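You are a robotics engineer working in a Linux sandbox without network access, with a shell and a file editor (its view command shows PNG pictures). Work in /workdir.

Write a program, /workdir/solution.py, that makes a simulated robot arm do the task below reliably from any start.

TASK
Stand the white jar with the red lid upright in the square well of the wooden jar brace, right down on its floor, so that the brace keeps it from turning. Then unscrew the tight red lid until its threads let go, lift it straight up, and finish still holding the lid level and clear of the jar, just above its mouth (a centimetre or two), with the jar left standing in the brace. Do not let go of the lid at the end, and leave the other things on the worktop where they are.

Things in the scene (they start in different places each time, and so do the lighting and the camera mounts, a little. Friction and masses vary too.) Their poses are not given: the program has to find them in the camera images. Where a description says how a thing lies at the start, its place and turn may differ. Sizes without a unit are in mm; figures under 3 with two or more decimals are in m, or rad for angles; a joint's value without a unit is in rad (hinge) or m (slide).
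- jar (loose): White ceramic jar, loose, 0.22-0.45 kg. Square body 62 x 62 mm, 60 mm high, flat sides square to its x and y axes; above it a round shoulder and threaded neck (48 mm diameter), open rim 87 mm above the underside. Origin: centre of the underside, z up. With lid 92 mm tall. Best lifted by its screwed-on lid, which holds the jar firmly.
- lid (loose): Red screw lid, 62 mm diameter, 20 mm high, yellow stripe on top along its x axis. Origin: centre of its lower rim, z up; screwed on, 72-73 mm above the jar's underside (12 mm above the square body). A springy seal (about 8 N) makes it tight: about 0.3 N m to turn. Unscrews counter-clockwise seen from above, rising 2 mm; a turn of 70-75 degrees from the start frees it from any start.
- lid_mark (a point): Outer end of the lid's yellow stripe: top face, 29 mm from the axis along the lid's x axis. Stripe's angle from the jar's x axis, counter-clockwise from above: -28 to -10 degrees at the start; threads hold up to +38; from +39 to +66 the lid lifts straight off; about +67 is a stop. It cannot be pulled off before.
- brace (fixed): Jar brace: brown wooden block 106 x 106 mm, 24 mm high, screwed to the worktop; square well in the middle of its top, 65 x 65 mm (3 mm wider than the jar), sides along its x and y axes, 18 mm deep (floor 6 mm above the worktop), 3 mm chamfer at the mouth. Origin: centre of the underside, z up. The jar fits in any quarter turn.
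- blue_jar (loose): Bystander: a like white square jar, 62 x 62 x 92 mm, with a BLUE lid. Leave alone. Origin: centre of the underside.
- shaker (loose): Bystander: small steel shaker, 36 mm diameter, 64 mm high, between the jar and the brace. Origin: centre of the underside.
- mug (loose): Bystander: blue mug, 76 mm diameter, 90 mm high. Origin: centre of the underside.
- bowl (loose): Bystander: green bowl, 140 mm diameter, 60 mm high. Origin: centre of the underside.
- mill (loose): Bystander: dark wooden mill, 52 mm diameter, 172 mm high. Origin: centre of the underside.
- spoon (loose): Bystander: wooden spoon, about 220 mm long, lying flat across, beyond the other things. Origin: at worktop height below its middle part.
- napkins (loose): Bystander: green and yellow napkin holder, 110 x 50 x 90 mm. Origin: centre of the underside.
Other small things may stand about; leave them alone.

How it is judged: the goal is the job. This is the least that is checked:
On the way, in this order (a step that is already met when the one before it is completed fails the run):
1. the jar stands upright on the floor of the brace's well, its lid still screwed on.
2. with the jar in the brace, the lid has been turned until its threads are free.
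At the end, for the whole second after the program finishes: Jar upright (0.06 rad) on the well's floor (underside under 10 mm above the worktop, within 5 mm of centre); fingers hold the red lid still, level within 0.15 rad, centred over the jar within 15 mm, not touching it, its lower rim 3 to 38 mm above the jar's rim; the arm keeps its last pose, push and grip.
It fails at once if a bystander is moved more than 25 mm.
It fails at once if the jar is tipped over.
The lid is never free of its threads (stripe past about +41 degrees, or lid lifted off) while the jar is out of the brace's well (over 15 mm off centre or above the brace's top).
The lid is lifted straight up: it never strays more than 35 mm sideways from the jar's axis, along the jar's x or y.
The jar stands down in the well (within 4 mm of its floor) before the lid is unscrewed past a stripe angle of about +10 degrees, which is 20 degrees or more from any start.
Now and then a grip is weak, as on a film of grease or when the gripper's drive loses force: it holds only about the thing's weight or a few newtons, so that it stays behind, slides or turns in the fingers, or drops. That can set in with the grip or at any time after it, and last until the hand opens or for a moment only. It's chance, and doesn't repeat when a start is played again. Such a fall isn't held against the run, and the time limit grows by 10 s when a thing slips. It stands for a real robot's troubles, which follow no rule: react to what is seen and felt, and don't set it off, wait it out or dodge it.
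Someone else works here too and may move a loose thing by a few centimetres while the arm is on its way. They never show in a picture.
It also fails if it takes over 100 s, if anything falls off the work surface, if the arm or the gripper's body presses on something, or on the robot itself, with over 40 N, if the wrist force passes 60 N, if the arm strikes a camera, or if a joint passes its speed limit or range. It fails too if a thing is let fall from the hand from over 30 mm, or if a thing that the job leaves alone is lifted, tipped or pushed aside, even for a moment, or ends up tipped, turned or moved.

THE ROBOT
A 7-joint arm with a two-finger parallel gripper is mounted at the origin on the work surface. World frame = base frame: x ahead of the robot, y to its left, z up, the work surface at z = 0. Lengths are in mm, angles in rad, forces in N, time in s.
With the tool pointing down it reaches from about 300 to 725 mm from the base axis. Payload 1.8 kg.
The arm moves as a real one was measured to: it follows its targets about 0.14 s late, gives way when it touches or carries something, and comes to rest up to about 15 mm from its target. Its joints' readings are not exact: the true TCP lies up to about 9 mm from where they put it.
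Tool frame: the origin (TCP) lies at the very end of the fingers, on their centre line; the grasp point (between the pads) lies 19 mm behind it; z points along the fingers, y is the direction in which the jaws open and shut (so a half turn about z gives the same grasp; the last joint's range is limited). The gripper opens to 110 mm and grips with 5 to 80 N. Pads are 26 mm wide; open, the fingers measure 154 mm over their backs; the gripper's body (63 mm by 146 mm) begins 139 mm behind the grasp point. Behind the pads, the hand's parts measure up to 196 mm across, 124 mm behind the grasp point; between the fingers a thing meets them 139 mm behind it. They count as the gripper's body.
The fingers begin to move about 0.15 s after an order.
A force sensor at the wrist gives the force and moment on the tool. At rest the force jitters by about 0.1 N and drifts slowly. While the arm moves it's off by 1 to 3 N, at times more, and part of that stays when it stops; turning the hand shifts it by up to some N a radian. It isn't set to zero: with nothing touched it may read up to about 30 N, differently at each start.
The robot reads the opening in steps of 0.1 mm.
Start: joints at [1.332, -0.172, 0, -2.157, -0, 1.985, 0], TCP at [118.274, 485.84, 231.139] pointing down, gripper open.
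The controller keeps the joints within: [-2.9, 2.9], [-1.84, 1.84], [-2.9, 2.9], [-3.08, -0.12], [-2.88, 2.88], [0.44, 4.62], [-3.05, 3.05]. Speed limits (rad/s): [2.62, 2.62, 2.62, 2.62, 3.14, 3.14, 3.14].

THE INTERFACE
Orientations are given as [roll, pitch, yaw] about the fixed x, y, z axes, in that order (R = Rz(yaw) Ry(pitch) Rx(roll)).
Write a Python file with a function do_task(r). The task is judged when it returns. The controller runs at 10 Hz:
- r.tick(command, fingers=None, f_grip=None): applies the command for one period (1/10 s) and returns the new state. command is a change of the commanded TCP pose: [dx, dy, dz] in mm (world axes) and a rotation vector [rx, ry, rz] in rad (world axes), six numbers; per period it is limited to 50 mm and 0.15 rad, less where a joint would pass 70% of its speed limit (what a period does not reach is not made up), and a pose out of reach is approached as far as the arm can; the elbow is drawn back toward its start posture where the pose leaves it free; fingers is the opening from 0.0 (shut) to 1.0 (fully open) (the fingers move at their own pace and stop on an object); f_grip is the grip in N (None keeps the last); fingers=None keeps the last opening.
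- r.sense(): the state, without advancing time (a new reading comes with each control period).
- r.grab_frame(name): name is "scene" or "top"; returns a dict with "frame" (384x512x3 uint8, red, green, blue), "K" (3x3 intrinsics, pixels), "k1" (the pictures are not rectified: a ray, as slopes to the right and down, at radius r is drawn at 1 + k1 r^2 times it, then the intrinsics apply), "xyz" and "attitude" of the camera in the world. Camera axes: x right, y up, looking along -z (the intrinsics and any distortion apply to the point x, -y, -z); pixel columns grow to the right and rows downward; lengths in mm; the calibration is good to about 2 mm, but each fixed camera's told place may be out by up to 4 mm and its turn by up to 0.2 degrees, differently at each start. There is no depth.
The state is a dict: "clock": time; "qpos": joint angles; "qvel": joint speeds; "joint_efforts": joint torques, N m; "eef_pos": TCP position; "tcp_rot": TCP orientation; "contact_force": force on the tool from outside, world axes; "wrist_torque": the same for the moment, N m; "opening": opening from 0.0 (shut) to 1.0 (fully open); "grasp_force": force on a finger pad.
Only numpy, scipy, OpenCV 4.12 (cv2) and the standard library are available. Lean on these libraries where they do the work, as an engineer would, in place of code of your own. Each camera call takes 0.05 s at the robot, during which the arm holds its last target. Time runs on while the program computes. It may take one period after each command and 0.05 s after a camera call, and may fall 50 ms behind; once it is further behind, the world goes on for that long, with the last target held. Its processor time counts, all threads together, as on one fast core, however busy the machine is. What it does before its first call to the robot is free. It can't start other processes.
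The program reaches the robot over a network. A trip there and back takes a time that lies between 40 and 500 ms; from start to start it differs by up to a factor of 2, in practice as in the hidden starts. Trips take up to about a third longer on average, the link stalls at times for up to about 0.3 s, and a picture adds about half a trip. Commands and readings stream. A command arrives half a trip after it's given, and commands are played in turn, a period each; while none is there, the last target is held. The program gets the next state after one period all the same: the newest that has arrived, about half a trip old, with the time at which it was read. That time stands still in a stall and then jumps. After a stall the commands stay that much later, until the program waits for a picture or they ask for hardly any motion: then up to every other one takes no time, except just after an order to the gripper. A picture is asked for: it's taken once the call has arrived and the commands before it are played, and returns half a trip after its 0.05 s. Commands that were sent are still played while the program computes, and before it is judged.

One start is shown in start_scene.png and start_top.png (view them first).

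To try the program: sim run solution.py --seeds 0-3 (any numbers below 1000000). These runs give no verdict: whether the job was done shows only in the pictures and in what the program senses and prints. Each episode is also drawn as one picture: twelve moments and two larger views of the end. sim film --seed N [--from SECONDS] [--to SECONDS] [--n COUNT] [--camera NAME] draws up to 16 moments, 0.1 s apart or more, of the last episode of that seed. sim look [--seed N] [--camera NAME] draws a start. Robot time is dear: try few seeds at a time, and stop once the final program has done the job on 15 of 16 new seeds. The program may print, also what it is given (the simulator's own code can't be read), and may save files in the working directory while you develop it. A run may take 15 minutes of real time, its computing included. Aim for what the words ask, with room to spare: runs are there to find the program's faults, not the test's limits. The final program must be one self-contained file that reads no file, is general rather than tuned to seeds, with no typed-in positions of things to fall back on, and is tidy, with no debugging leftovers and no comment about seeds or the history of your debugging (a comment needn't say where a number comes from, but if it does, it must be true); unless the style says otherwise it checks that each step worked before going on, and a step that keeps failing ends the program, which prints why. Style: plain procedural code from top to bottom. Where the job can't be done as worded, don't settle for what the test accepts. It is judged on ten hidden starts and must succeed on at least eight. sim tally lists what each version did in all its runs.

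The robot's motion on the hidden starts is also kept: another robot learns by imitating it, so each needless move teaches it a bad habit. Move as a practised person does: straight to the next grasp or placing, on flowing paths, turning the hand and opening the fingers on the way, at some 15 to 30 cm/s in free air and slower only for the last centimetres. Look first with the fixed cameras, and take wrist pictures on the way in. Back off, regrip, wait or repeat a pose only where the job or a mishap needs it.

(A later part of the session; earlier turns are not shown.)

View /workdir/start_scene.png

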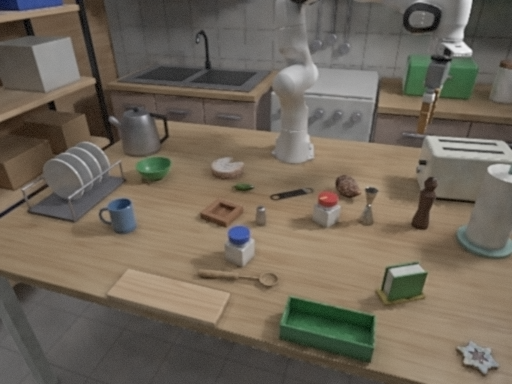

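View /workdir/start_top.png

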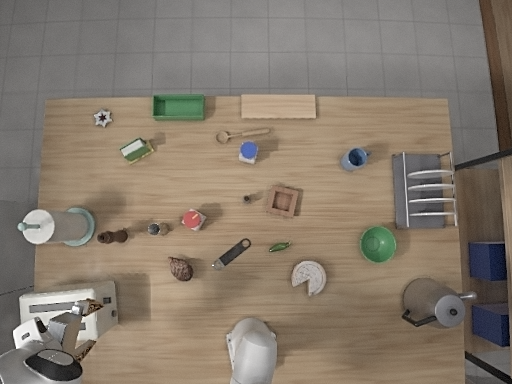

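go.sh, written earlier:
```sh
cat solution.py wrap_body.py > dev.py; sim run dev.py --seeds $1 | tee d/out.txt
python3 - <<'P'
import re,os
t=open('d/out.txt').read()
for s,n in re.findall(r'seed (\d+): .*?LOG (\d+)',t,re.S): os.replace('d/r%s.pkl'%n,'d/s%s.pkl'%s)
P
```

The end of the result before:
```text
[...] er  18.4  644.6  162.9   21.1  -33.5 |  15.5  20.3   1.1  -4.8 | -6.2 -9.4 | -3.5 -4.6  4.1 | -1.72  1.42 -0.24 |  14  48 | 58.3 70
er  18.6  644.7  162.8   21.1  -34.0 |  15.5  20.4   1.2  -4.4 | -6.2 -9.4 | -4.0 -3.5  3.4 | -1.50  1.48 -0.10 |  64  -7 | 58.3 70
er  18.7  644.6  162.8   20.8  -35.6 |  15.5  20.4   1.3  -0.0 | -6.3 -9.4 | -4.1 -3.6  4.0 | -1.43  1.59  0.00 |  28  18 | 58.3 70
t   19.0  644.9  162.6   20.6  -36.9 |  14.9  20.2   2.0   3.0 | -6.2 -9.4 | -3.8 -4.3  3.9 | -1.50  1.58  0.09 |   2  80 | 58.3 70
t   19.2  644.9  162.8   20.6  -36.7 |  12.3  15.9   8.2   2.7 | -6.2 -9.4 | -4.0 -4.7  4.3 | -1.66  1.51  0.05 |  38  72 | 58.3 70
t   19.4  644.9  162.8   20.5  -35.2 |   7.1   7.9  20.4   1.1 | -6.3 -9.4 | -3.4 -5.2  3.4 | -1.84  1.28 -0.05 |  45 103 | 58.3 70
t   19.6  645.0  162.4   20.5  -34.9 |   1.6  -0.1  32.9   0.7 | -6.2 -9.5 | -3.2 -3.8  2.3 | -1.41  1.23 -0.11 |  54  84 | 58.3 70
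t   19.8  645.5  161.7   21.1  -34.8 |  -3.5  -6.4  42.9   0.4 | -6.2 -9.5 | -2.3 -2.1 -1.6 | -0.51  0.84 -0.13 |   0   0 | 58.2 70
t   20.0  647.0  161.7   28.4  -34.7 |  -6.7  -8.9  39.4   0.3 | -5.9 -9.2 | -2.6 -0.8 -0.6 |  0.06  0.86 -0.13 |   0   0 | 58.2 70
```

```bash
cd /workdir && cat solution.py && diff solution.py v_level.py; cat go.sh wrap_body.py lg2.py
```

```text
"""Stands the red-lidded jar in its brace, unscrews the lid and holds it above the jar.

Poses are arrays (x, y, z, yaw) in mm and rad. A leaning jar's pose has two more entries: the x and y
of the rotation vector that leans it about the centre of its underside.
"""
import cv2
import numpy as np
from scipy.spatial.transform import Rotation
from scipy.special import expit

cv2.setNumThreads(1)

# The things, mm and rad.
JAR_HALF, BODY_TOP, NECK_R = 31.0, 60.0, 24.0
LID_R, LID_RIM, LID_TOP = 31.0, 72.0, 92.0
BRACE_HALF, BRACE_TOP, WELL_HALF, WELL_FLOOR, CHAMFER = 53.0, 24.0, 32.5, 6.0, 3.0
STRIPE_TIGHT = np.radians([-28, -10])  # stripe from the jar's x axis, lid screwed on
STRIPE_FREE = np.radians(53)  # middle of the range in which the lid lifts off
WELL_PLAY = 0.06  # the jar turns about this much in the well before it is held
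QUARTER = np.pi / 2

# The pictures.
EDGE_BLUR, COLOUR_BLUR = 0.3, 1.6  # pixels; colour is less sharp than brightness
SHADE_WEIGHT = 0.2  # brightness counts less than colour, since shadows change it
SIGHT_BIAS = 1.5  # mm; beside the brace, the scene camera puts the jar about this much too far away

# The arm.
FULL_OPENING, READY_OPENING = 110.0, 96.0
GRIP = 70.0
GRASP_HEIGHT = 70.0  # fingertips above the jar's underside
LOOK_HEIGHT = 125.0  # the same, for the last look before a grasp
TRAVEL_HEIGHT = 225.0  # fingertips clear of everything on the way to the jar
CARRY_HEIGHT = 98.0  # jar's underside, clear of the shaker
LID_LIFT = 29.0  # puts the unscrewed lid's rim 16 mm above the jar's
HOVER = BRACE_TOP + 28  # jar's underside, for the last look before it goes in
SAG, DRAG = 8.0, 4.0  # how far a jar of middling weight pulls the arm down, and in toward its base
LAG = 5  # periods from a command to the reading that shows it
FAST, BRISK, SLOW = 280.0, 150.0, 40.0  # mm/s
TURN_RATE = 1.1  # rad/s
LEAN, LEAN_RATE = 0.16, 0.018  # the jar goes in leaning, one corner first; rad, and rad per period
INSET = 5.0  # how far from each of its two walls that corner comes down
ATTEMPTS = 5


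class Failure(Exception):
    """A step can't be completed."""


def wrap(angle, period=2 * np.pi):
    return (angle + period / 2) % period - period / 2


def up(height):
    return np.array([0.0, 0.0, height, 0.0])


def at_height(pose, height):
    return np.array([pose[0], pose[1], height, pose[3]])


# ---------------------------------------------------------------- cameras

def look(r, name):
    """A picture with its calibration, split into brightness and two tints that shadows leave alone."""
    cam = dict(r.grab_frame(name))
    cam["R"] = Rotation.from_euler("xyz", cam["attitude"]).as_matrix()
    to_luma = np.float32([0.299, 0.587, 0.114])
    wood = np.median(plan_view(cam, (500, 0), 250, 0, 20.0)[0] - 5, axis=(0, 1))
    frame = cam["frame"].astype(np.float32)
    luma = frame @ to_luma
    soft = cv2.GaussianBlur(luma, (7, 7), COLOUR_BLUR)
    tints = [frame[..., i] - luma - (wood[i] / (wood @ to_luma) - 1) * soft for i in (0, 2)]
    cam["channels"] = np.dstack([SHADE_WEIGHT * luma] + tints)
    green_or_blue = np.maximum(frame[..., 1], frame[..., 2]) > 1.15 * frame[..., 0] + 5
    cam["foreign"] = cv2.dilate(green_or_blue.astype(np.uint8), np.ones((5, 5))) > 0
    return cam


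def project(cam, points):
    q = (np.atleast_2d(points) - cam["xyz"]) @ cam["R"]
    s = q[:, :2] * [1, -1] / -q[:, 2:]
    s = s * (1 + cam["k1"] * (s * s).sum(1, keepdims=True))
    return s * np.diag(cam["K"])[:2] + cam["K"][:2, 2]


def plan_view(cam, centre, half, height, step):
    """The picture resampled on a level square patch (never quite black), and its cells' x, y."""
    ticks = np.arange(-half, half + 1, step)
    xy = np.stack(np.meshgrid(centre[0] + ticks, centre[1] + ticks, indexing="ij"), -1)
    points = np.c_[xy.reshape(-1, 2), np.full(ticks.size ** 2, height)]
    where = project(cam, points).reshape(xy.shape).astype(np.float32)
    view = cv2.remap(cam["frame"], where, None, cv2.INTER_LINEAR, borderMode=cv2.BORDER_REPLICATE)
    return view.astype(np.float32) + 5, xy


# ---------------------------------------------------------------- matching shapes to a picture

def ring(pose, radius, height, sides):
    """A regular polygon about a pose's axis, by the radius of its corners."""
    a = pose[3] + (np.arange(sides) - 0.5) * 2 * np.pi / sides
    corners = np.c_[radius * np.cos(a), radius * np.sin(a), np.full(sides, height)]
    if len(pose) > 4:
        corners = corners @ cv2.Rodrigues(np.r_[pose[4:], 0.0])[0].T
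    return pose[:3] + corners


def square(pose, half, height):
    return ring(pose, half * np.sqrt(2), height, 4)


def cover(cam, pixels, points):
    """How much of each pixel the convex hull of the points covers."""
    uv = project(cam, points).astype(np.float32)
    uv = cv2.convexHull(uv)[:, 0]
    edge = np.roll(uv, -1, 0) - uv
    inward = edge[:, ::-1] * np.float32([-1, 1]) / (np.hypot(*edge.T)[:, None] + 1e-9)
    depth = inward @ pixels.T - (inward * uv).sum(1)[:, None]
    if len(points) == 4:
        return expit(depth / EDGE_BLUR).prod(0)
    return expit(depth.min(0) / EDGE_BLUR)


def walls(cam, pixels, lower, upper, inside=False):
    """Covers of the four walls between two squares; zero for those that face away."""
    covers = []
    for i in range(4):
        quad = np.array([lower[i], lower[(i + 1) % 4], upper[(i + 1) % 4], upper[i]])
        outward = np.cross(quad[1] - quad[0], quad[2] - quad[0])
        seen = (outward @ (cam["xyz"] - quad[0]) > 0) != inside
        covers.append(cover(cam, pixels, quad) if seen else np.zeros(len(pixels), np.float32))
    return covers


def jar_faces(cam, pixels, pose):
    base, shoulder = square(pose, JAR_HALF - 0.5, 0), square(pose, JAR_HALF - 0.5, BODY_TOP)
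    axis = np.r_[pose[:3], 0, pose[4:]]
    lid_top = ring(axis, LID_R, LID_TOP, 20)
    lid = cover(cam, pixels, np.r_[lid_top, ring(axis, LID_R, LID_RIM, 20)])
    top = cover(cam, pixels, lid_top)
    neck = cover(cam, pixels, np.r_[ring(axis, NECK_R + 4, BODY_TOP, 12), ring(axis, NECK_R, LID_RIM, 12)])
    body = walls(cam, pixels, base, shoulder) + [cover(cam, pixels, shoulder)]
    return [face * (1 - neck) * (1 - lid) for face in body] + [neck * (1 - lid), lid - top, top]


def lid_faces(cam, pixels, pose):
    """The lid alone; the pose is that of a jar it would be screwed onto, its yaw that of the stripe."""
    axis = np.r_[pose[:3], 0]
    lid_top = ring(axis, LID_R, LID_TOP, 20)
    lid = cover(cam, pixels, np.r_[lid_top, ring(axis, LID_R, LID_RIM, 20)])
    top = cover(cam, pixels, lid_top)
    corners = [[x, y, LID_TOP + 1.5] for x in (5, 29) for y in (-2.5, 2.5)]
    stripe = cover(cam, pixels, pose[:3] + Rotation.from_euler("z", pose[3]).apply(corners))
    return [lid - top, top - stripe, stripe]


def brace_faces(cam, pixels, pose):
    top = square(pose, BRACE_HALF, BRACE_TOP)
    rim = square(pose, WELL_HALF + CHAMFER, BRACE_TOP)
    throat = square(pose, WELL_HALF, BRACE_TOP - CHAMFER)
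    floor = square(pose, WELL_HALF, WELL_FLOOR)
    mouth = cover(cam, pixels, rim)
    shaft = np.minimum(mouth, cover(cam, pixels, throat))
    well = walls(cam, pixels, floor, throat, True) + [cover(cam, pixels, floor)]
    return (walls(cam, pixels, square(pose, BRACE_HALF, 0), top) + [cover(cam, pixels, top) - mouth]
            + walls(cam, pixels, throat, rim, True) + [face * shaft for face in well])


def paint(cam, mask, points, value, border):
    outline = cv2.convexHull(np.round(project(cam, points)).astype(np.int32))
    cv2.fillConvexPoly(mask, outline, value)
    cv2.polylines(mask, [outline], True, value, border)


def fit(cam, faces, pose, hidden=(), backdrop=None, free=(0, 1, 3), steps=8):
    """Adjusts a pose until the shape, each face in a flat colour of its own, matches the picture.

    hidden lists convex things (as points) whose pixels are left out; backdrop is an earlier
    picture of the place without the shape. Returns the pose and the misfit: the share of the
    contrast there that is left unexplained.
    """
    pose = np.array(pose, float)
    radius, sides, heights = {jar_faces: (JAR_HALF * np.sqrt(2), 4, (0, LID_TOP)),
                              lid_faces: (LID_R, 12, (LID_RIM, LID_TOP)),
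                              brace_faces: (BRACE_HALF * np.sqrt(2), 4, (0, BRACE_TOP))}[faces]
    mask = np.zeros(cam["frame"].shape[:2], np.uint8)
    paint(cam, mask, np.vstack([ring(pose, radius, height, sides) for height in heights]), 1, 7)
    left, top, width, tall = cv2.boundingRect(mask)
    mask[cam["foreign"]] = 0
    for points in hidden:
        paint(cam, mask, points, 0, 2)
    if mask.sum() < 100:
        return pose, 1.0
    rows, cols = np.mgrid[top:top + tall, left:left + width].reshape(2, -1)
    used = mask[rows, cols] > 0
    pixels = np.c_[cols, rows].astype(np.float32)
    seen = cam["channels"][rows, cols][used].T[..., None]
    mean = seen.mean(1, keepdims=True)
    seen = seen - mean
    behind = 0 * seen if backdrop is None else backdrop["channels"][rows, cols][used].T[..., None] - mean
    bearing = np.arctan2(rows - rows.mean(), cols - cols.mean())
    sectors = np.maximum(0, 1 - np.abs(wrap(bearing * 7 / np.pi - np.arange(14)[:, None], 14)))

    def layers(at):
        """Per channel, the pixel covers of the faces, of sectors around them, and of the backdrop."""
        shape = np.array(faces(cam, pixels, at))
        rest = 1 - shape.sum(0, keepdims=True)
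        sharp = np.ascontiguousarray(np.r_[shape, sectors * rest, rest].T, np.float32)
        soft = cv2.GaussianBlur(sharp.reshape(tall, width, -1), (7, 7), COLOUR_BLUR).reshape(sharp.shape)
        covers = np.array([sharp[used], soft[used], soft[used]], float)
        covers[..., -1:] *= behind
        return covers

    nudges = np.diag([0.3, 0.3, 0.3, 0.01, 0.01, 0.01])[list(free), :len(pose)]
    weight = np.ones((used.sum(), 1))
    for _ in range(steps):
        covers = layers(pose)
        basis = covers * weight
        across = basis.transpose(0, 2, 1)
        solver = np.linalg.inv(across @ basis + 0.02 * np.eye(basis.shape[2])) @ across
        shades = solver @ (seen * weight)
        error = seen - covers @ shades
        slopes = np.concatenate([(layers(pose + nudge) - covers) @ shades for nudge in nudges], 2) * weight
        slopes -= basis @ (solver @ slopes)
        move = np.linalg.lstsq(slopes.reshape(-1, len(free)), (error * weight).ravel(), rcond=None)[0]
        pose += np.clip(1.4 * move, -12, 12) @ nudges
        size = (error ** 2).sum(0)
        weight = (1 + size / (5 * np.median(size))) ** -0.5
        if np.abs(move).max() < 0.25:
            break
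    return pose, np.abs(error).mean() / np.abs(seen).mean()


# ---------------------------------------------------------------- finding things

def lid_colour(view, blue=False):
    """How much each cell looks like the red (or blue) lid, 0 to 1."""
    red, green, blu = np.moveaxis(np.log(view), -1, 0)
    tint = blu - np.maximum(red, green) if blue else (red - 2 * green + blu - 0.1) * (red - blu > 0.3)
    return np.clip(tint / 0.2, 0, 1) * (view.max(-1) > 60)


def find_lid(cam, centre, half, height=LID_TOP, blue=False):
    """The axis (as a pose on the worktop) of the best lid-sized disc in a level patch, or None."""
    view, xy = plan_view(cam, centre, half, height, 4.0)
    radius = np.hypot(*np.mgrid[-12:13, -12:13]) * 4.0
    disc, around = radius <= LID_R, (radius > LID_R + 6) & (radius < LID_R + 16)
    score = cv2.filter2D(lid_colour(view, blue), -1, disc / disc.sum() - 0.5 * around / around.sum())
    best = np.unravel_index(score.argmax(), score.shape)
    return np.r_[xy[best], 0, 0] if score[best] > 0.3 else None


def match_lid(cam, pose, hidden=()):
    """The lid near a pose, with the world direction of its stripe for a yaw; None if no stripe shows."""
    view, xy = plan_view(cam, pose, 24, pose[2] + LID_TOP, 2.0)
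    offset = xy - pose[:2]
    radius = np.linalg.norm(offset, axis=-1)
    band = (radius > 6) & (radius < 21)
    green = view[..., 1][band]
    if green.max() < np.median(green) + 15:
        return None
    x, y = np.maximum(0, green - (np.median(green) + green.max()) / 2) @ offset[band]
    return fit(cam, lid_faces, np.r_[pose[:3], np.arctan2(y, x)], hidden)[0]


def find_brace(cam):
    """Rough pose of the best reddish-brown block with the brace's square edges, or None."""
    view, xy = plan_view(cam, (400, 0), 440, BRACE_TOP, 4.0)
    view = np.log(view)
    tint = view @ np.float32([1.5, -2, 0.5])
    tint -= np.median(tint)
    tint -= cv2.blur(np.clip(tint, -0.05, 0.05), (61, 61))
    brown = np.clip(tint / 0.08, 0, 1) * (tint < 0.4)
    along_x, along_y = np.gradient(view[..., 1])
    strength = np.hypot(along_x, along_y) + 0.04
    reach = np.linalg.norm(xy, axis=-1)
    x, y = np.mgrid[-18:19, -18:19] * 4.0
    best, pose = 0.9, None
    for yaw in np.arange(0, QUARTER, QUARTER / 15):
        c, s = float(np.cos(yaw)), float(np.sin(yaw))
        u, v = np.abs(c * x + s * y), np.abs(c * y - s * x)
        out = np.maximum(u, v)
        block, around = out < BRACE_HALF, (out > BRACE_HALF + 2) & (out < BRACE_HALF + 14)
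        lines = ((np.abs(out - BRACE_HALF) < 3) | (np.abs(out - WELL_HALF - 1) < 4)) * np.sign(u - v)
        crossing = (np.abs(c * along_x + s * along_y) - np.abs(c * along_y - s * along_x)) / strength
        score = (cv2.filter2D(brown, -1, block / block.sum() - around / around.sum())
                 + 2 * cv2.filter2D(crossing, -1, lines / np.abs(lines).sum()))
        score[(reach < 280) | (reach > 760)] = 0
        if score.max() > best:
            best, pose = score.max(), np.r_[xy[np.unravel_index(score.argmax(), score.shape)], 0, yaw]
    return pose


def survey(r):
    """Finds the jar and the brace with both cameras.

    The poses are kept as the scene camera sees them, since only that one can see past the arm
    later on; "to_arm" takes them to the best estimate from both cameras.
    """
    top, scene = look(r, "top"), look(r, "scene")
    lid, block = find_lid(top, (400, 0), 480), find_brace(top)
    lid = None if lid is None else match_lid(top, lid)
    if lid is None or block is None:
        raise Failure("the red lid or the brace is not to be seen")
    jar_top, _ = fit(top, jar_faces, lid - [0, 0, 0, STRIPE_TIGHT.mean()])
    brace_top, _ = fit(top, brace_faces, block)
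    blue = find_lid(top, (500, 0), 480, blue=True)
    hidden = [] if blue is None else [np.r_[ring(blue, 42, 0, 12), ring(blue, 42, BODY_TOP, 12)]]
    jar, _ = fit(scene, jar_faces, jar_top, hidden)
    brace, _ = fit(scene, brace_faces, brace_top + (jar - jar_top) * [1, 1, 0, 0], hidden)
    jar[3], brace[3] = 0.65 * jar[3] + 0.35 * jar_top[3], (brace[3] + brace_top[3]) / 2
    return {"top": top, "scene": scene, "jar": jar, "brace": brace, "blue": blue, "hidden": hidden,
            "to_arm": (jar_top - jar + brace_top - brace) / 2 * [0.7, 0.5, 0, 0],
            "stripe": np.clip(wrap(lid[3] - jar[3]), *STRIPE_TIGHT)}


def out_of_sight(arm, world):
< truncated lines 317-716 >
...s whether the grip stayed firm."""
    rebase(arm)
    goal = arm["goal"] + up(LID_LIFT)
    arm["goal"][2] += arm["slack"][2] - SAG
    arm["slack"][2] = SAG
    level = (0.2, 0.2, 0, 0)

    def there():
        return hand(arm)[2] > goal[2] - 5 or not firm(arm)

    if glide(arm, [(goal, 45)], level, lambda: not firm(arm)):
        wait(arm, LAG, there, level) or wait(arm, 15, there, (0.2, 0.2, 0.2, 0))
    return firm(arm)


def regrip(arm, pose):
    """Lets go of the lid of the seated jar and grips it anew at a pose."""
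    for _ in range(ATTEMPTS):
        open_hand(arm)
        if close_on_lid(arm, pose):
            return
        glide(arm, [(pose + up(35), BRISK)])
    raise Failure("the lid could not be gripped")


def unscrew(arm, world, grasp):
    """Turns the lid until the picture shows its stripe where the threads are free.

    Returns that picture and the lid's pose in it.
    """
    jar_yaw = world["jar"][3] + carry_turn(world)
    for _ in range(ATTEMPTS + 2):
        start = hand(arm)[3]
        short = STRIPE_FREE - world["stripe"]
        if short > 0.15 and not turn_lid(arm, short + WELL_PLAY):
            print("The grip weakened while turning; gripping again.")
            world["stripe"] += hand(arm)[3] - start
            regrip(arm, at_height(hand(arm), grasp))
            continue
        cam = look_again(arm)
        lid = match_lid(cam, world["brace"] + up(WELL_FLOOR + 2), out_of_sight(arm, world))
        if lid is None:
            raise Failure("the lid's stripe is not to be seen")
        world["stripe"] = wrap(lid[3] - jar_yaw)
        short = STRIPE_FREE - world["stripe"]
        print("stripe", np.degrees(world["stripe"]), lid - world["brace"], opening(arm))
        if short > 0.35 or not firm(arm):
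            print("The lid slipped in the fingers; gripping again.")
            regrip(arm, at_height(hand(arm), grasp) - [0, 0, 0, max(short, 0)])
        elif short <= 0.15:
            return cam, lid
    raise Failure("the lid would not turn")


def take_lid_off(arm, world):
    """Unscrews the lid of the seated jar and holds it clear above the mouth."""
    arm["load"] = None
    grasp = GRASP_HEIGHT + WELL_FLOOR
    if hand(arm)[2] > grasp + 7:
        print("The lid is only in the fingertips; gripping again.")
        regrip(arm, at_height(hand(arm), grasp))
    for _ in range(ATTEMPTS):
        before, lid = unscrew(arm, world, grasp)
        start = hand(arm)
        kept = lift_lid(arm)
        after = look_again(arm)
        rise = hand(arm) - start
        lifted, misfit = fit(after, lid_faces, lid + rise, out_of_sight(arm, world), free=(1, 2))
        print("lifted", rise, lifted - lid, misfit, white_share(before, world["brace"]), white_share(after, world["brace"]), opening(arm))
        jar_stayed = white_share(after, world["brace"]) > 0.5 * white_share(before, world["brace"])
        if kept and firm(arm) and jar_stayed and misfit < 0.4 and lifted[2] - lid[2] > LID_LIFT - 10:
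            return
        print("The lid did not come off cleanly; setting it down again.")
        if holding(arm):
            glide(arm, [(start - up(SAG), SLOW)], (0.2, 0.2, 0, 0))
            wait(arm, LAG)
        if jar_stayed:
            regrip(arm, at_height(start, grasp + 2))
        else:
            world["stripe"] = STRIPE_FREE - 0.2
    raise Failure("the lid would not come off")


def do_task(r):
    np.set_printoptions(precision=2, suppress=True)
    try:
        world = survey(r)
        print(world["jar"], world["brace"], world["to_arm"], np.degrees(world["stripe"]))
        arm = start_arm(r)
        approach(arm, world)
        put_jar_in_brace(arm, world)
        take_lid_off(arm, world)
        print("Done: the jar stands in the brace and its lid is held above it.")
    except Failure as why:
        print("Stopped:", why)
3,4c3
< Poses are arrays (x, y, z, yaw) in mm and rad. A leaning jar's pose has two more entries: the x and y
< of the rotation vector that leans it about the centre of its underside.
---
> Poses are arrays (x, y, z, yaw) in mm and rad. The hand always points down.
25c24
< SIGHT_BIAS = 1.5  # mm; beside the brace, the scene camera puts the jar about this much too far away
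---
> SIGHT_BIAS = 2.0  # mm; beside the brace, the scene camera puts the jar about this much too far away
33c32
< CARRY_HEIGHT = 98.0  # jar's underside, clear of the shaker
---
> CARRY_HEIGHT = 95.0  # jar's underside, clear of the shaker
35c34
< HOVER = BRACE_TOP + 28  # jar's underside, for the last look before it goes in
---
> HOVER = BRACE_TOP + 24  # jar's underside, for the last look before it goes in
36a36
> SENSOR_TO_TCP = 350.0  # lever of a sideways force on the fingertips
40,41d39
< LEAN, LEAN_RATE = 0.16, 0.018  # the jar goes in leaning, one corner first; rad, and rad per period
< INSET = 5.0  # how far from each of its two walls that corner comes down
99c97
<     """A regular polygon about a pose's axis, by the radius of its corners."""
---
>     """A level regular polygon about a pose's axis, by the radius of its corners."""
101,104c99
<     corners = np.c_[radius * np.cos(a), radius * np.sin(a), np.full(sides, height)]
<     if len(pose) > 4:
<         corners = corners @ cv2.Rodrigues(np.r_[pose[4:], 0.0])[0].T
<     return pose[:3] + corners
---
>     return pose[:3] + np.c_[radius * np.cos(a), radius * np.sin(a), np.full(sides, height)]
136c131
<     axis = np.r_[pose[:3], 0, pose[4:]]
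---
>     axis = np.r_[pose[:3], 0]
213c208
<     nudges = np.diag([0.3, 0.3, 0.3, 0.01, 0.01, 0.01])[list(free), :len(pose)]
---
>     nudges = np.diag([0.3, 0.3, 0.3, 0.01])[list(free)]
377,378c372
<     return {"r": r, "state": s, "goal": pose, "slack": np.zeros(4), "sent": [pose] * (LAG + 1),
<             "load": None, "lean": np.zeros(3), "lean_goal": np.zeros(3)}
---
>     return {"r": r, "state": s, "goal": pose, "slack": np.zeros(4), "sent": [pose] * (LAG + 1), "load": None}
382c376
<     """The hand's measured pose; with the jar in it, as if it stood upright over the jar's underside."""
---
>     """The hand's measured pose. With the jar in it, x and y are those of the jar's underside."""
386c380
<         pose[:3] += Rotation.from_euler("xyz", s["tcp_rot"]).apply(arm["load"]) + [0, 0, np.linalg.norm(arm["load"])]
---
>         pose[:2] += Rotation.from_euler("xyz", s["tcp_rot"]).apply(arm["load"])[:2]
399,404c393
<     before = Rotation.from_rotvec(arm["lean"])
<     arm["lean"] = arm["lean"] + np.clip(0.5 * (arm["lean_goal"] - arm["lean"]), -LEAN_RATE, LEAN_RATE)
<     after = Rotation.from_rotvec(arm["lean"])
<     swing = after.apply([0, 0, GRASP_HEIGHT]) - before.apply([0, 0, GRASP_HEIGHT])
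<     turn = after * Rotation.from_rotvec([0, 0, change[3]]) * before.inv()
<     arm["state"] = arm["r"].tick([*(change[:3] + swing), *turn.as_rotvec()], **gripper)
---
>     arm["state"] = arm["r"].tick([*change[:3], 0, 0, change[3]], **gripper)
475,488d463
< def corner_walls(world):
<     """Unit vectors, as rows, toward the two walls at the well's corner furthest from the arm's base."""
<     brace = world["brace"]
<     outward = np.arctan2(brace[1], brace[0])
<     angles = outward + wrap(brace[3] + QUARTER / 2 - outward, QUARTER) + np.array([-0.5, 0.5]) * QUARTER
<     return np.c_[np.cos(angles), np.sin(angles)]
< 
< 
< def corner_lean(world):
<     """The rotation vector that dips the jar's corner toward that corner of the well."""
<     x, y = corner_walls(world).sum(0) / np.sqrt(2)
<     return LEAN * np.array([-y, x, 0])
< 
< 
518c493
<     arm["load"], arm["lean_goal"] = None, np.zeros(3)
---
>     arm["load"] = None
572,573c547
<     grasp = world["grasp"]
<     well = (world["brace"] + world["to_arm"])[:2] - INSET * corner_walls(world).sum(0)
---
>     grasp, well = world["grasp"], (world["brace"] + world["to_arm"])[:2]
582,583d555
<         if np.linalg.norm((arm["goal"] - place)[:2]) < 150 and arm["goal"][2] > height - 15:
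<             arm["lean_goal"] = corner_lean(world)
589d560
<     arm["lean_goal"] = np.zeros(3)
601,603c572
<     axis = Rotation.from_euler("xyz", arm["state"]["tcp_rot"]).apply(arm["load"])
<     lean = np.cross([0, 0, -1], axis / np.linalg.norm(axis))[:2]
<     jar, misfit = fit(cam, jar_faces, np.r_[expected, lean], hidden, world["scene"])
---
>     jar, misfit = fit(cam, jar_faces, expected, hidden, world["scene"])
606d574
<     jar, body = jar[:4], body[:4]
619c587
<         jar[3] += 0.25 * (expected[3] - jar[3])
---
>         jar[3] += 0.2 * (expected[3] - jar[3])
623,625c591,594
< def lower_into_well(arm, seated, toward):
<     """Dips the leaning jar's low corner into the well, slides it against the two walls that the
<     rows of toward point at, then lets the jar down and upright. Returns whether it reached the floor.
---
> def lower_into_well(arm, seated):
>     """Lowers the jar, giving way to the chamfer's sideways push and wriggling it if it sticks.
> 
>     Returns whether it reached the floor and, if not, a level direction away from what held it up.
628c597
<     free = force(arm)
---
>     free_force, free_moment = force(arm), moment(arm)
630,633c599,604
<     slide, sliding, entered = np.full(2, -INSET), 0, False
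<     for _ in range(100):
<         now, push = hand(arm), force(arm) - free
<         if not holding(arm) or (sliding > 45 and not entered):
---
>     lever = (SENSOR_TO_TCP + GRASP_HEIGHT) / 1000
>     away, held_up = np.zeros(2), 0
>     for _ in range(90):
>         now = hand(arm)
>         push, twist = force(arm) - free_force, moment(arm) - free_moment
>         if not holding(arm) or held_up > 38:
635,648c606,618
<         entered = entered or now[2] < rim - 5
<         sliding += now[2] < rim + 6
<         if entered:
<             if now[2] < seated[2] + (2.5 if push[2] > 3 else 0.7) and np.linalg.norm(arm["lean"]) < 0.02:
<                 return True
<             arm["lean_goal"] = np.zeros(3)
<             slide *= 0.7
<             arm["slack"][:2] += 0.25 * (push[:2] - np.clip(push[:2], -1, 1))
<             sink = min(2.0 if now[2] > seated[2] + 7 else 1.0, 0.35 * (9 - push[2]))
<         elif sliding:
<             against = -toward @ push[:2]
<             slide += np.where(slide < 6, 2.0, np.clip(0.3 * (3 + 0.4 * push[2] - against), -1, 1))
<             slide = np.minimum(slide, 20)
<             sink = min(1.2, 0.35 * (4 - push[2]))
---
>         if now[2] < seated[2] + (2.5 if push[2] > 3 else 0.7):
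>             return True, away
>         entered = now[2] < rim - 5
>         touching = push[2] > 1.5 and now[2] < rim + 8
>         held_up += touching
>         if touching and held_up < 12:
>             away += [twist[1] + lever * push[0], lever * push[1] - twist[0]]
>         if held_up or entered:
>             arm["slack"][:2] += 0.4 * (push[:2] - np.clip(push[:2], -0.3, 0.3))
>             near_floor = now[2] < seated[2] + 6 and not touching
>             sink = 1.0 if near_floor else min(2.5 if entered else 1.7, 0.35 * (8 - push[2]))
>         elif now[2] > rim + 19:
>             sink = 2.6
650,652c620,622
<             sink = 2.8 if now[2] > rim + 20 else 1.6
<         wriggle = 0.06 * np.sin((sliding - 20) * 0.5) * (sliding > 20 and not entered)
<         change = seated + [*(slide @ toward), 0, wriggle] - arm["goal"]
---
>             sink = 0.8 if np.linalg.norm((now - seated)[:2]) > 2 else 1.7
>         wriggle = 0.06 * np.sin((held_up - 12) * 0.5) * (held_up > 12 and touching)
>         change = seated + [0, 0, 0, wriggle] - arm["goal"]
654,655c624,626
<         step(arm, arm["goal"] + np.clip(change, [-3, -3, -3, -0.03], [3, 3, 3, 0.03]), STILL if sliding else SIDEWAYS)
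<     return False
---
>         step(arm, arm["goal"] + np.clip(change, [-3, -3, -3, -0.03], [3, 3, 3, 0.03]),
>              STILL if held_up or entered else SIDEWAYS)
>     return False, away / (np.linalg.norm(away) + 1e-9)
660c631
<     toward = corner_walls(world)
---
>     shift = np.zeros(2)
665,666c636,637
<         done = lower_into_well(arm, seated, toward)
<         print("seated", done, hand(arm) - seated, arm["state"]["clock"])
---
>         done, away = lower_into_well(arm, seated + [*shift, 0, 0])
>         print("seated", done, away, hand(arm) - seated, arm["state"]["clock"])
669a641
>         shift += 2.5 * away
671,674c643,644
<         glide(arm, [(seated + [*(-INSET * toward.sum(0)), HOVER - WELL_FLOOR + 2 * SAG, 0], 80)])
<         arm["lean_goal"] = corner_lean(world)
<         wait(arm, 15, lambda: np.linalg.norm(arm["lean_goal"] - arm["lean"]) < 0.005)
<         wait(arm, 2)
---
>         glide(arm, [(seated + [*shift, HOVER - WELL_FLOOR + 2 * SAG, 0], 80)])
>         wait(arm, 3)
cat solution.py wrap_body.py > dev.py; sim run dev.py --seeds $1 | tee d/out.txt
python3 - <<'P'
import re,os
t=open('d/out.txt').read()
for s,n in re.findall(r'seed (\d+): .*?LOG (\d+)',t,re.S): os.replace('d/r%s.pkl'%n,'d/s%s.pkl'%s)
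P

import pickle, sys
_do=do_task
class _P:
    def __init__(s,r):
        s.r=r; s.L=[]; s.P=[]; st=r.sense(); s.c=np.r_[st['eef_pos'],st['tcp_rot'][2]]
    def tag(s):
        f=sys._getframe(2)
        while f.f_code.co_name in('step','glide','wait','look','look_again'): f=f.f_back
        return f.f_code.co_name
    def sense(s): return s.r.sense()
    def tick(s,c,**k):
        a=sys._getframe(1).f_locals['arm']; s.c=a['sent'][-1]; st=s.r.tick(c,**k); s.a=a; st=dict(st); st['hand']=hand({**a,'state':st}); s.L.append((s.tag(),s.c,st)); return st
    def grab_frame(s,n):
        f=s.r.grab_frame(n); st=dict(s.r.sense())
        if hasattr(s,'a'): st['hand']=hand({**s.a,'state':st})
        s.P.append((s.tag(),n,f,st)); s.L.append(('PIC',s.c,st)); return f
def do_task(r):
    p=_P(r); name='%04d'%(abs(r.sense()['contact_force'][0])*1e6%10000); print('LOG',name)
    try: _do(p)
    finally: pickle.dump((p.L,p.P),open('/workdir/d/r%s.pkl'%name,'wb'))
import pickle,numpy as np,sys
from scipy.spatial.transform import Rotation as Ro
L,P=pickle.load(open('d/s%s.pkl'%sys.argv[1],'rb'));a,b=float(sys.argv[2]),float(sys.argv[3]);k=int(sys.argv[4]) if len(sys.argv)>4 else 1
F=lambda a,f:' '.join(f%x for x in a)
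z0=[s['eef_pos'][2] for t,c,s in L if t=='carry'][int(__import__('os').environ.get('G',0))]
f0=L[0][2]['contact_force'];t0=L[0][2]['wrist_torque'];n=0
for i,(tag,c,s) in enumerate(L):
    if tag=='PIC' and i+1<len(L) and L[i+1][0].startswith('lower'): f0=s['contact_force'];t0=s['wrist_torque']
    if not a<=s['clock']<=b: continue
    n+=1
    if n%k and tag!='PIC': continue
    p=s.get('hand',np.r_[s['eef_pos'],s['tcp_rot'][2]]); sc=np.array([1,1,1,57.3]);f=s['contact_force']-f0;t=s['wrist_torque']-t0
    zt=Ro.from_euler('xyz',s['tcp_rot']).as_matrix()[:2,2]*57.3
    cp=np.array([-.42*f[0]-t[1],t[0]-.42*f[1]])/f[2]*1000 if f[2]>2 else [0,0]
    print('%-5s %5.1f'%(tag[:5],s['clock']),F((p-[0,0,z0,0])*sc,'%6.1f'),'|',F((c-p)*sc,'%5.1f'),'|',F(zt,'%4.1f'),'|',F(f,'%4.1f'),'|',F(t,'%5.2f'),'|',F(cp,'%3.0f'),'| %.1f %.0f'%(s['opening']*110,s['grasp_force']))
```

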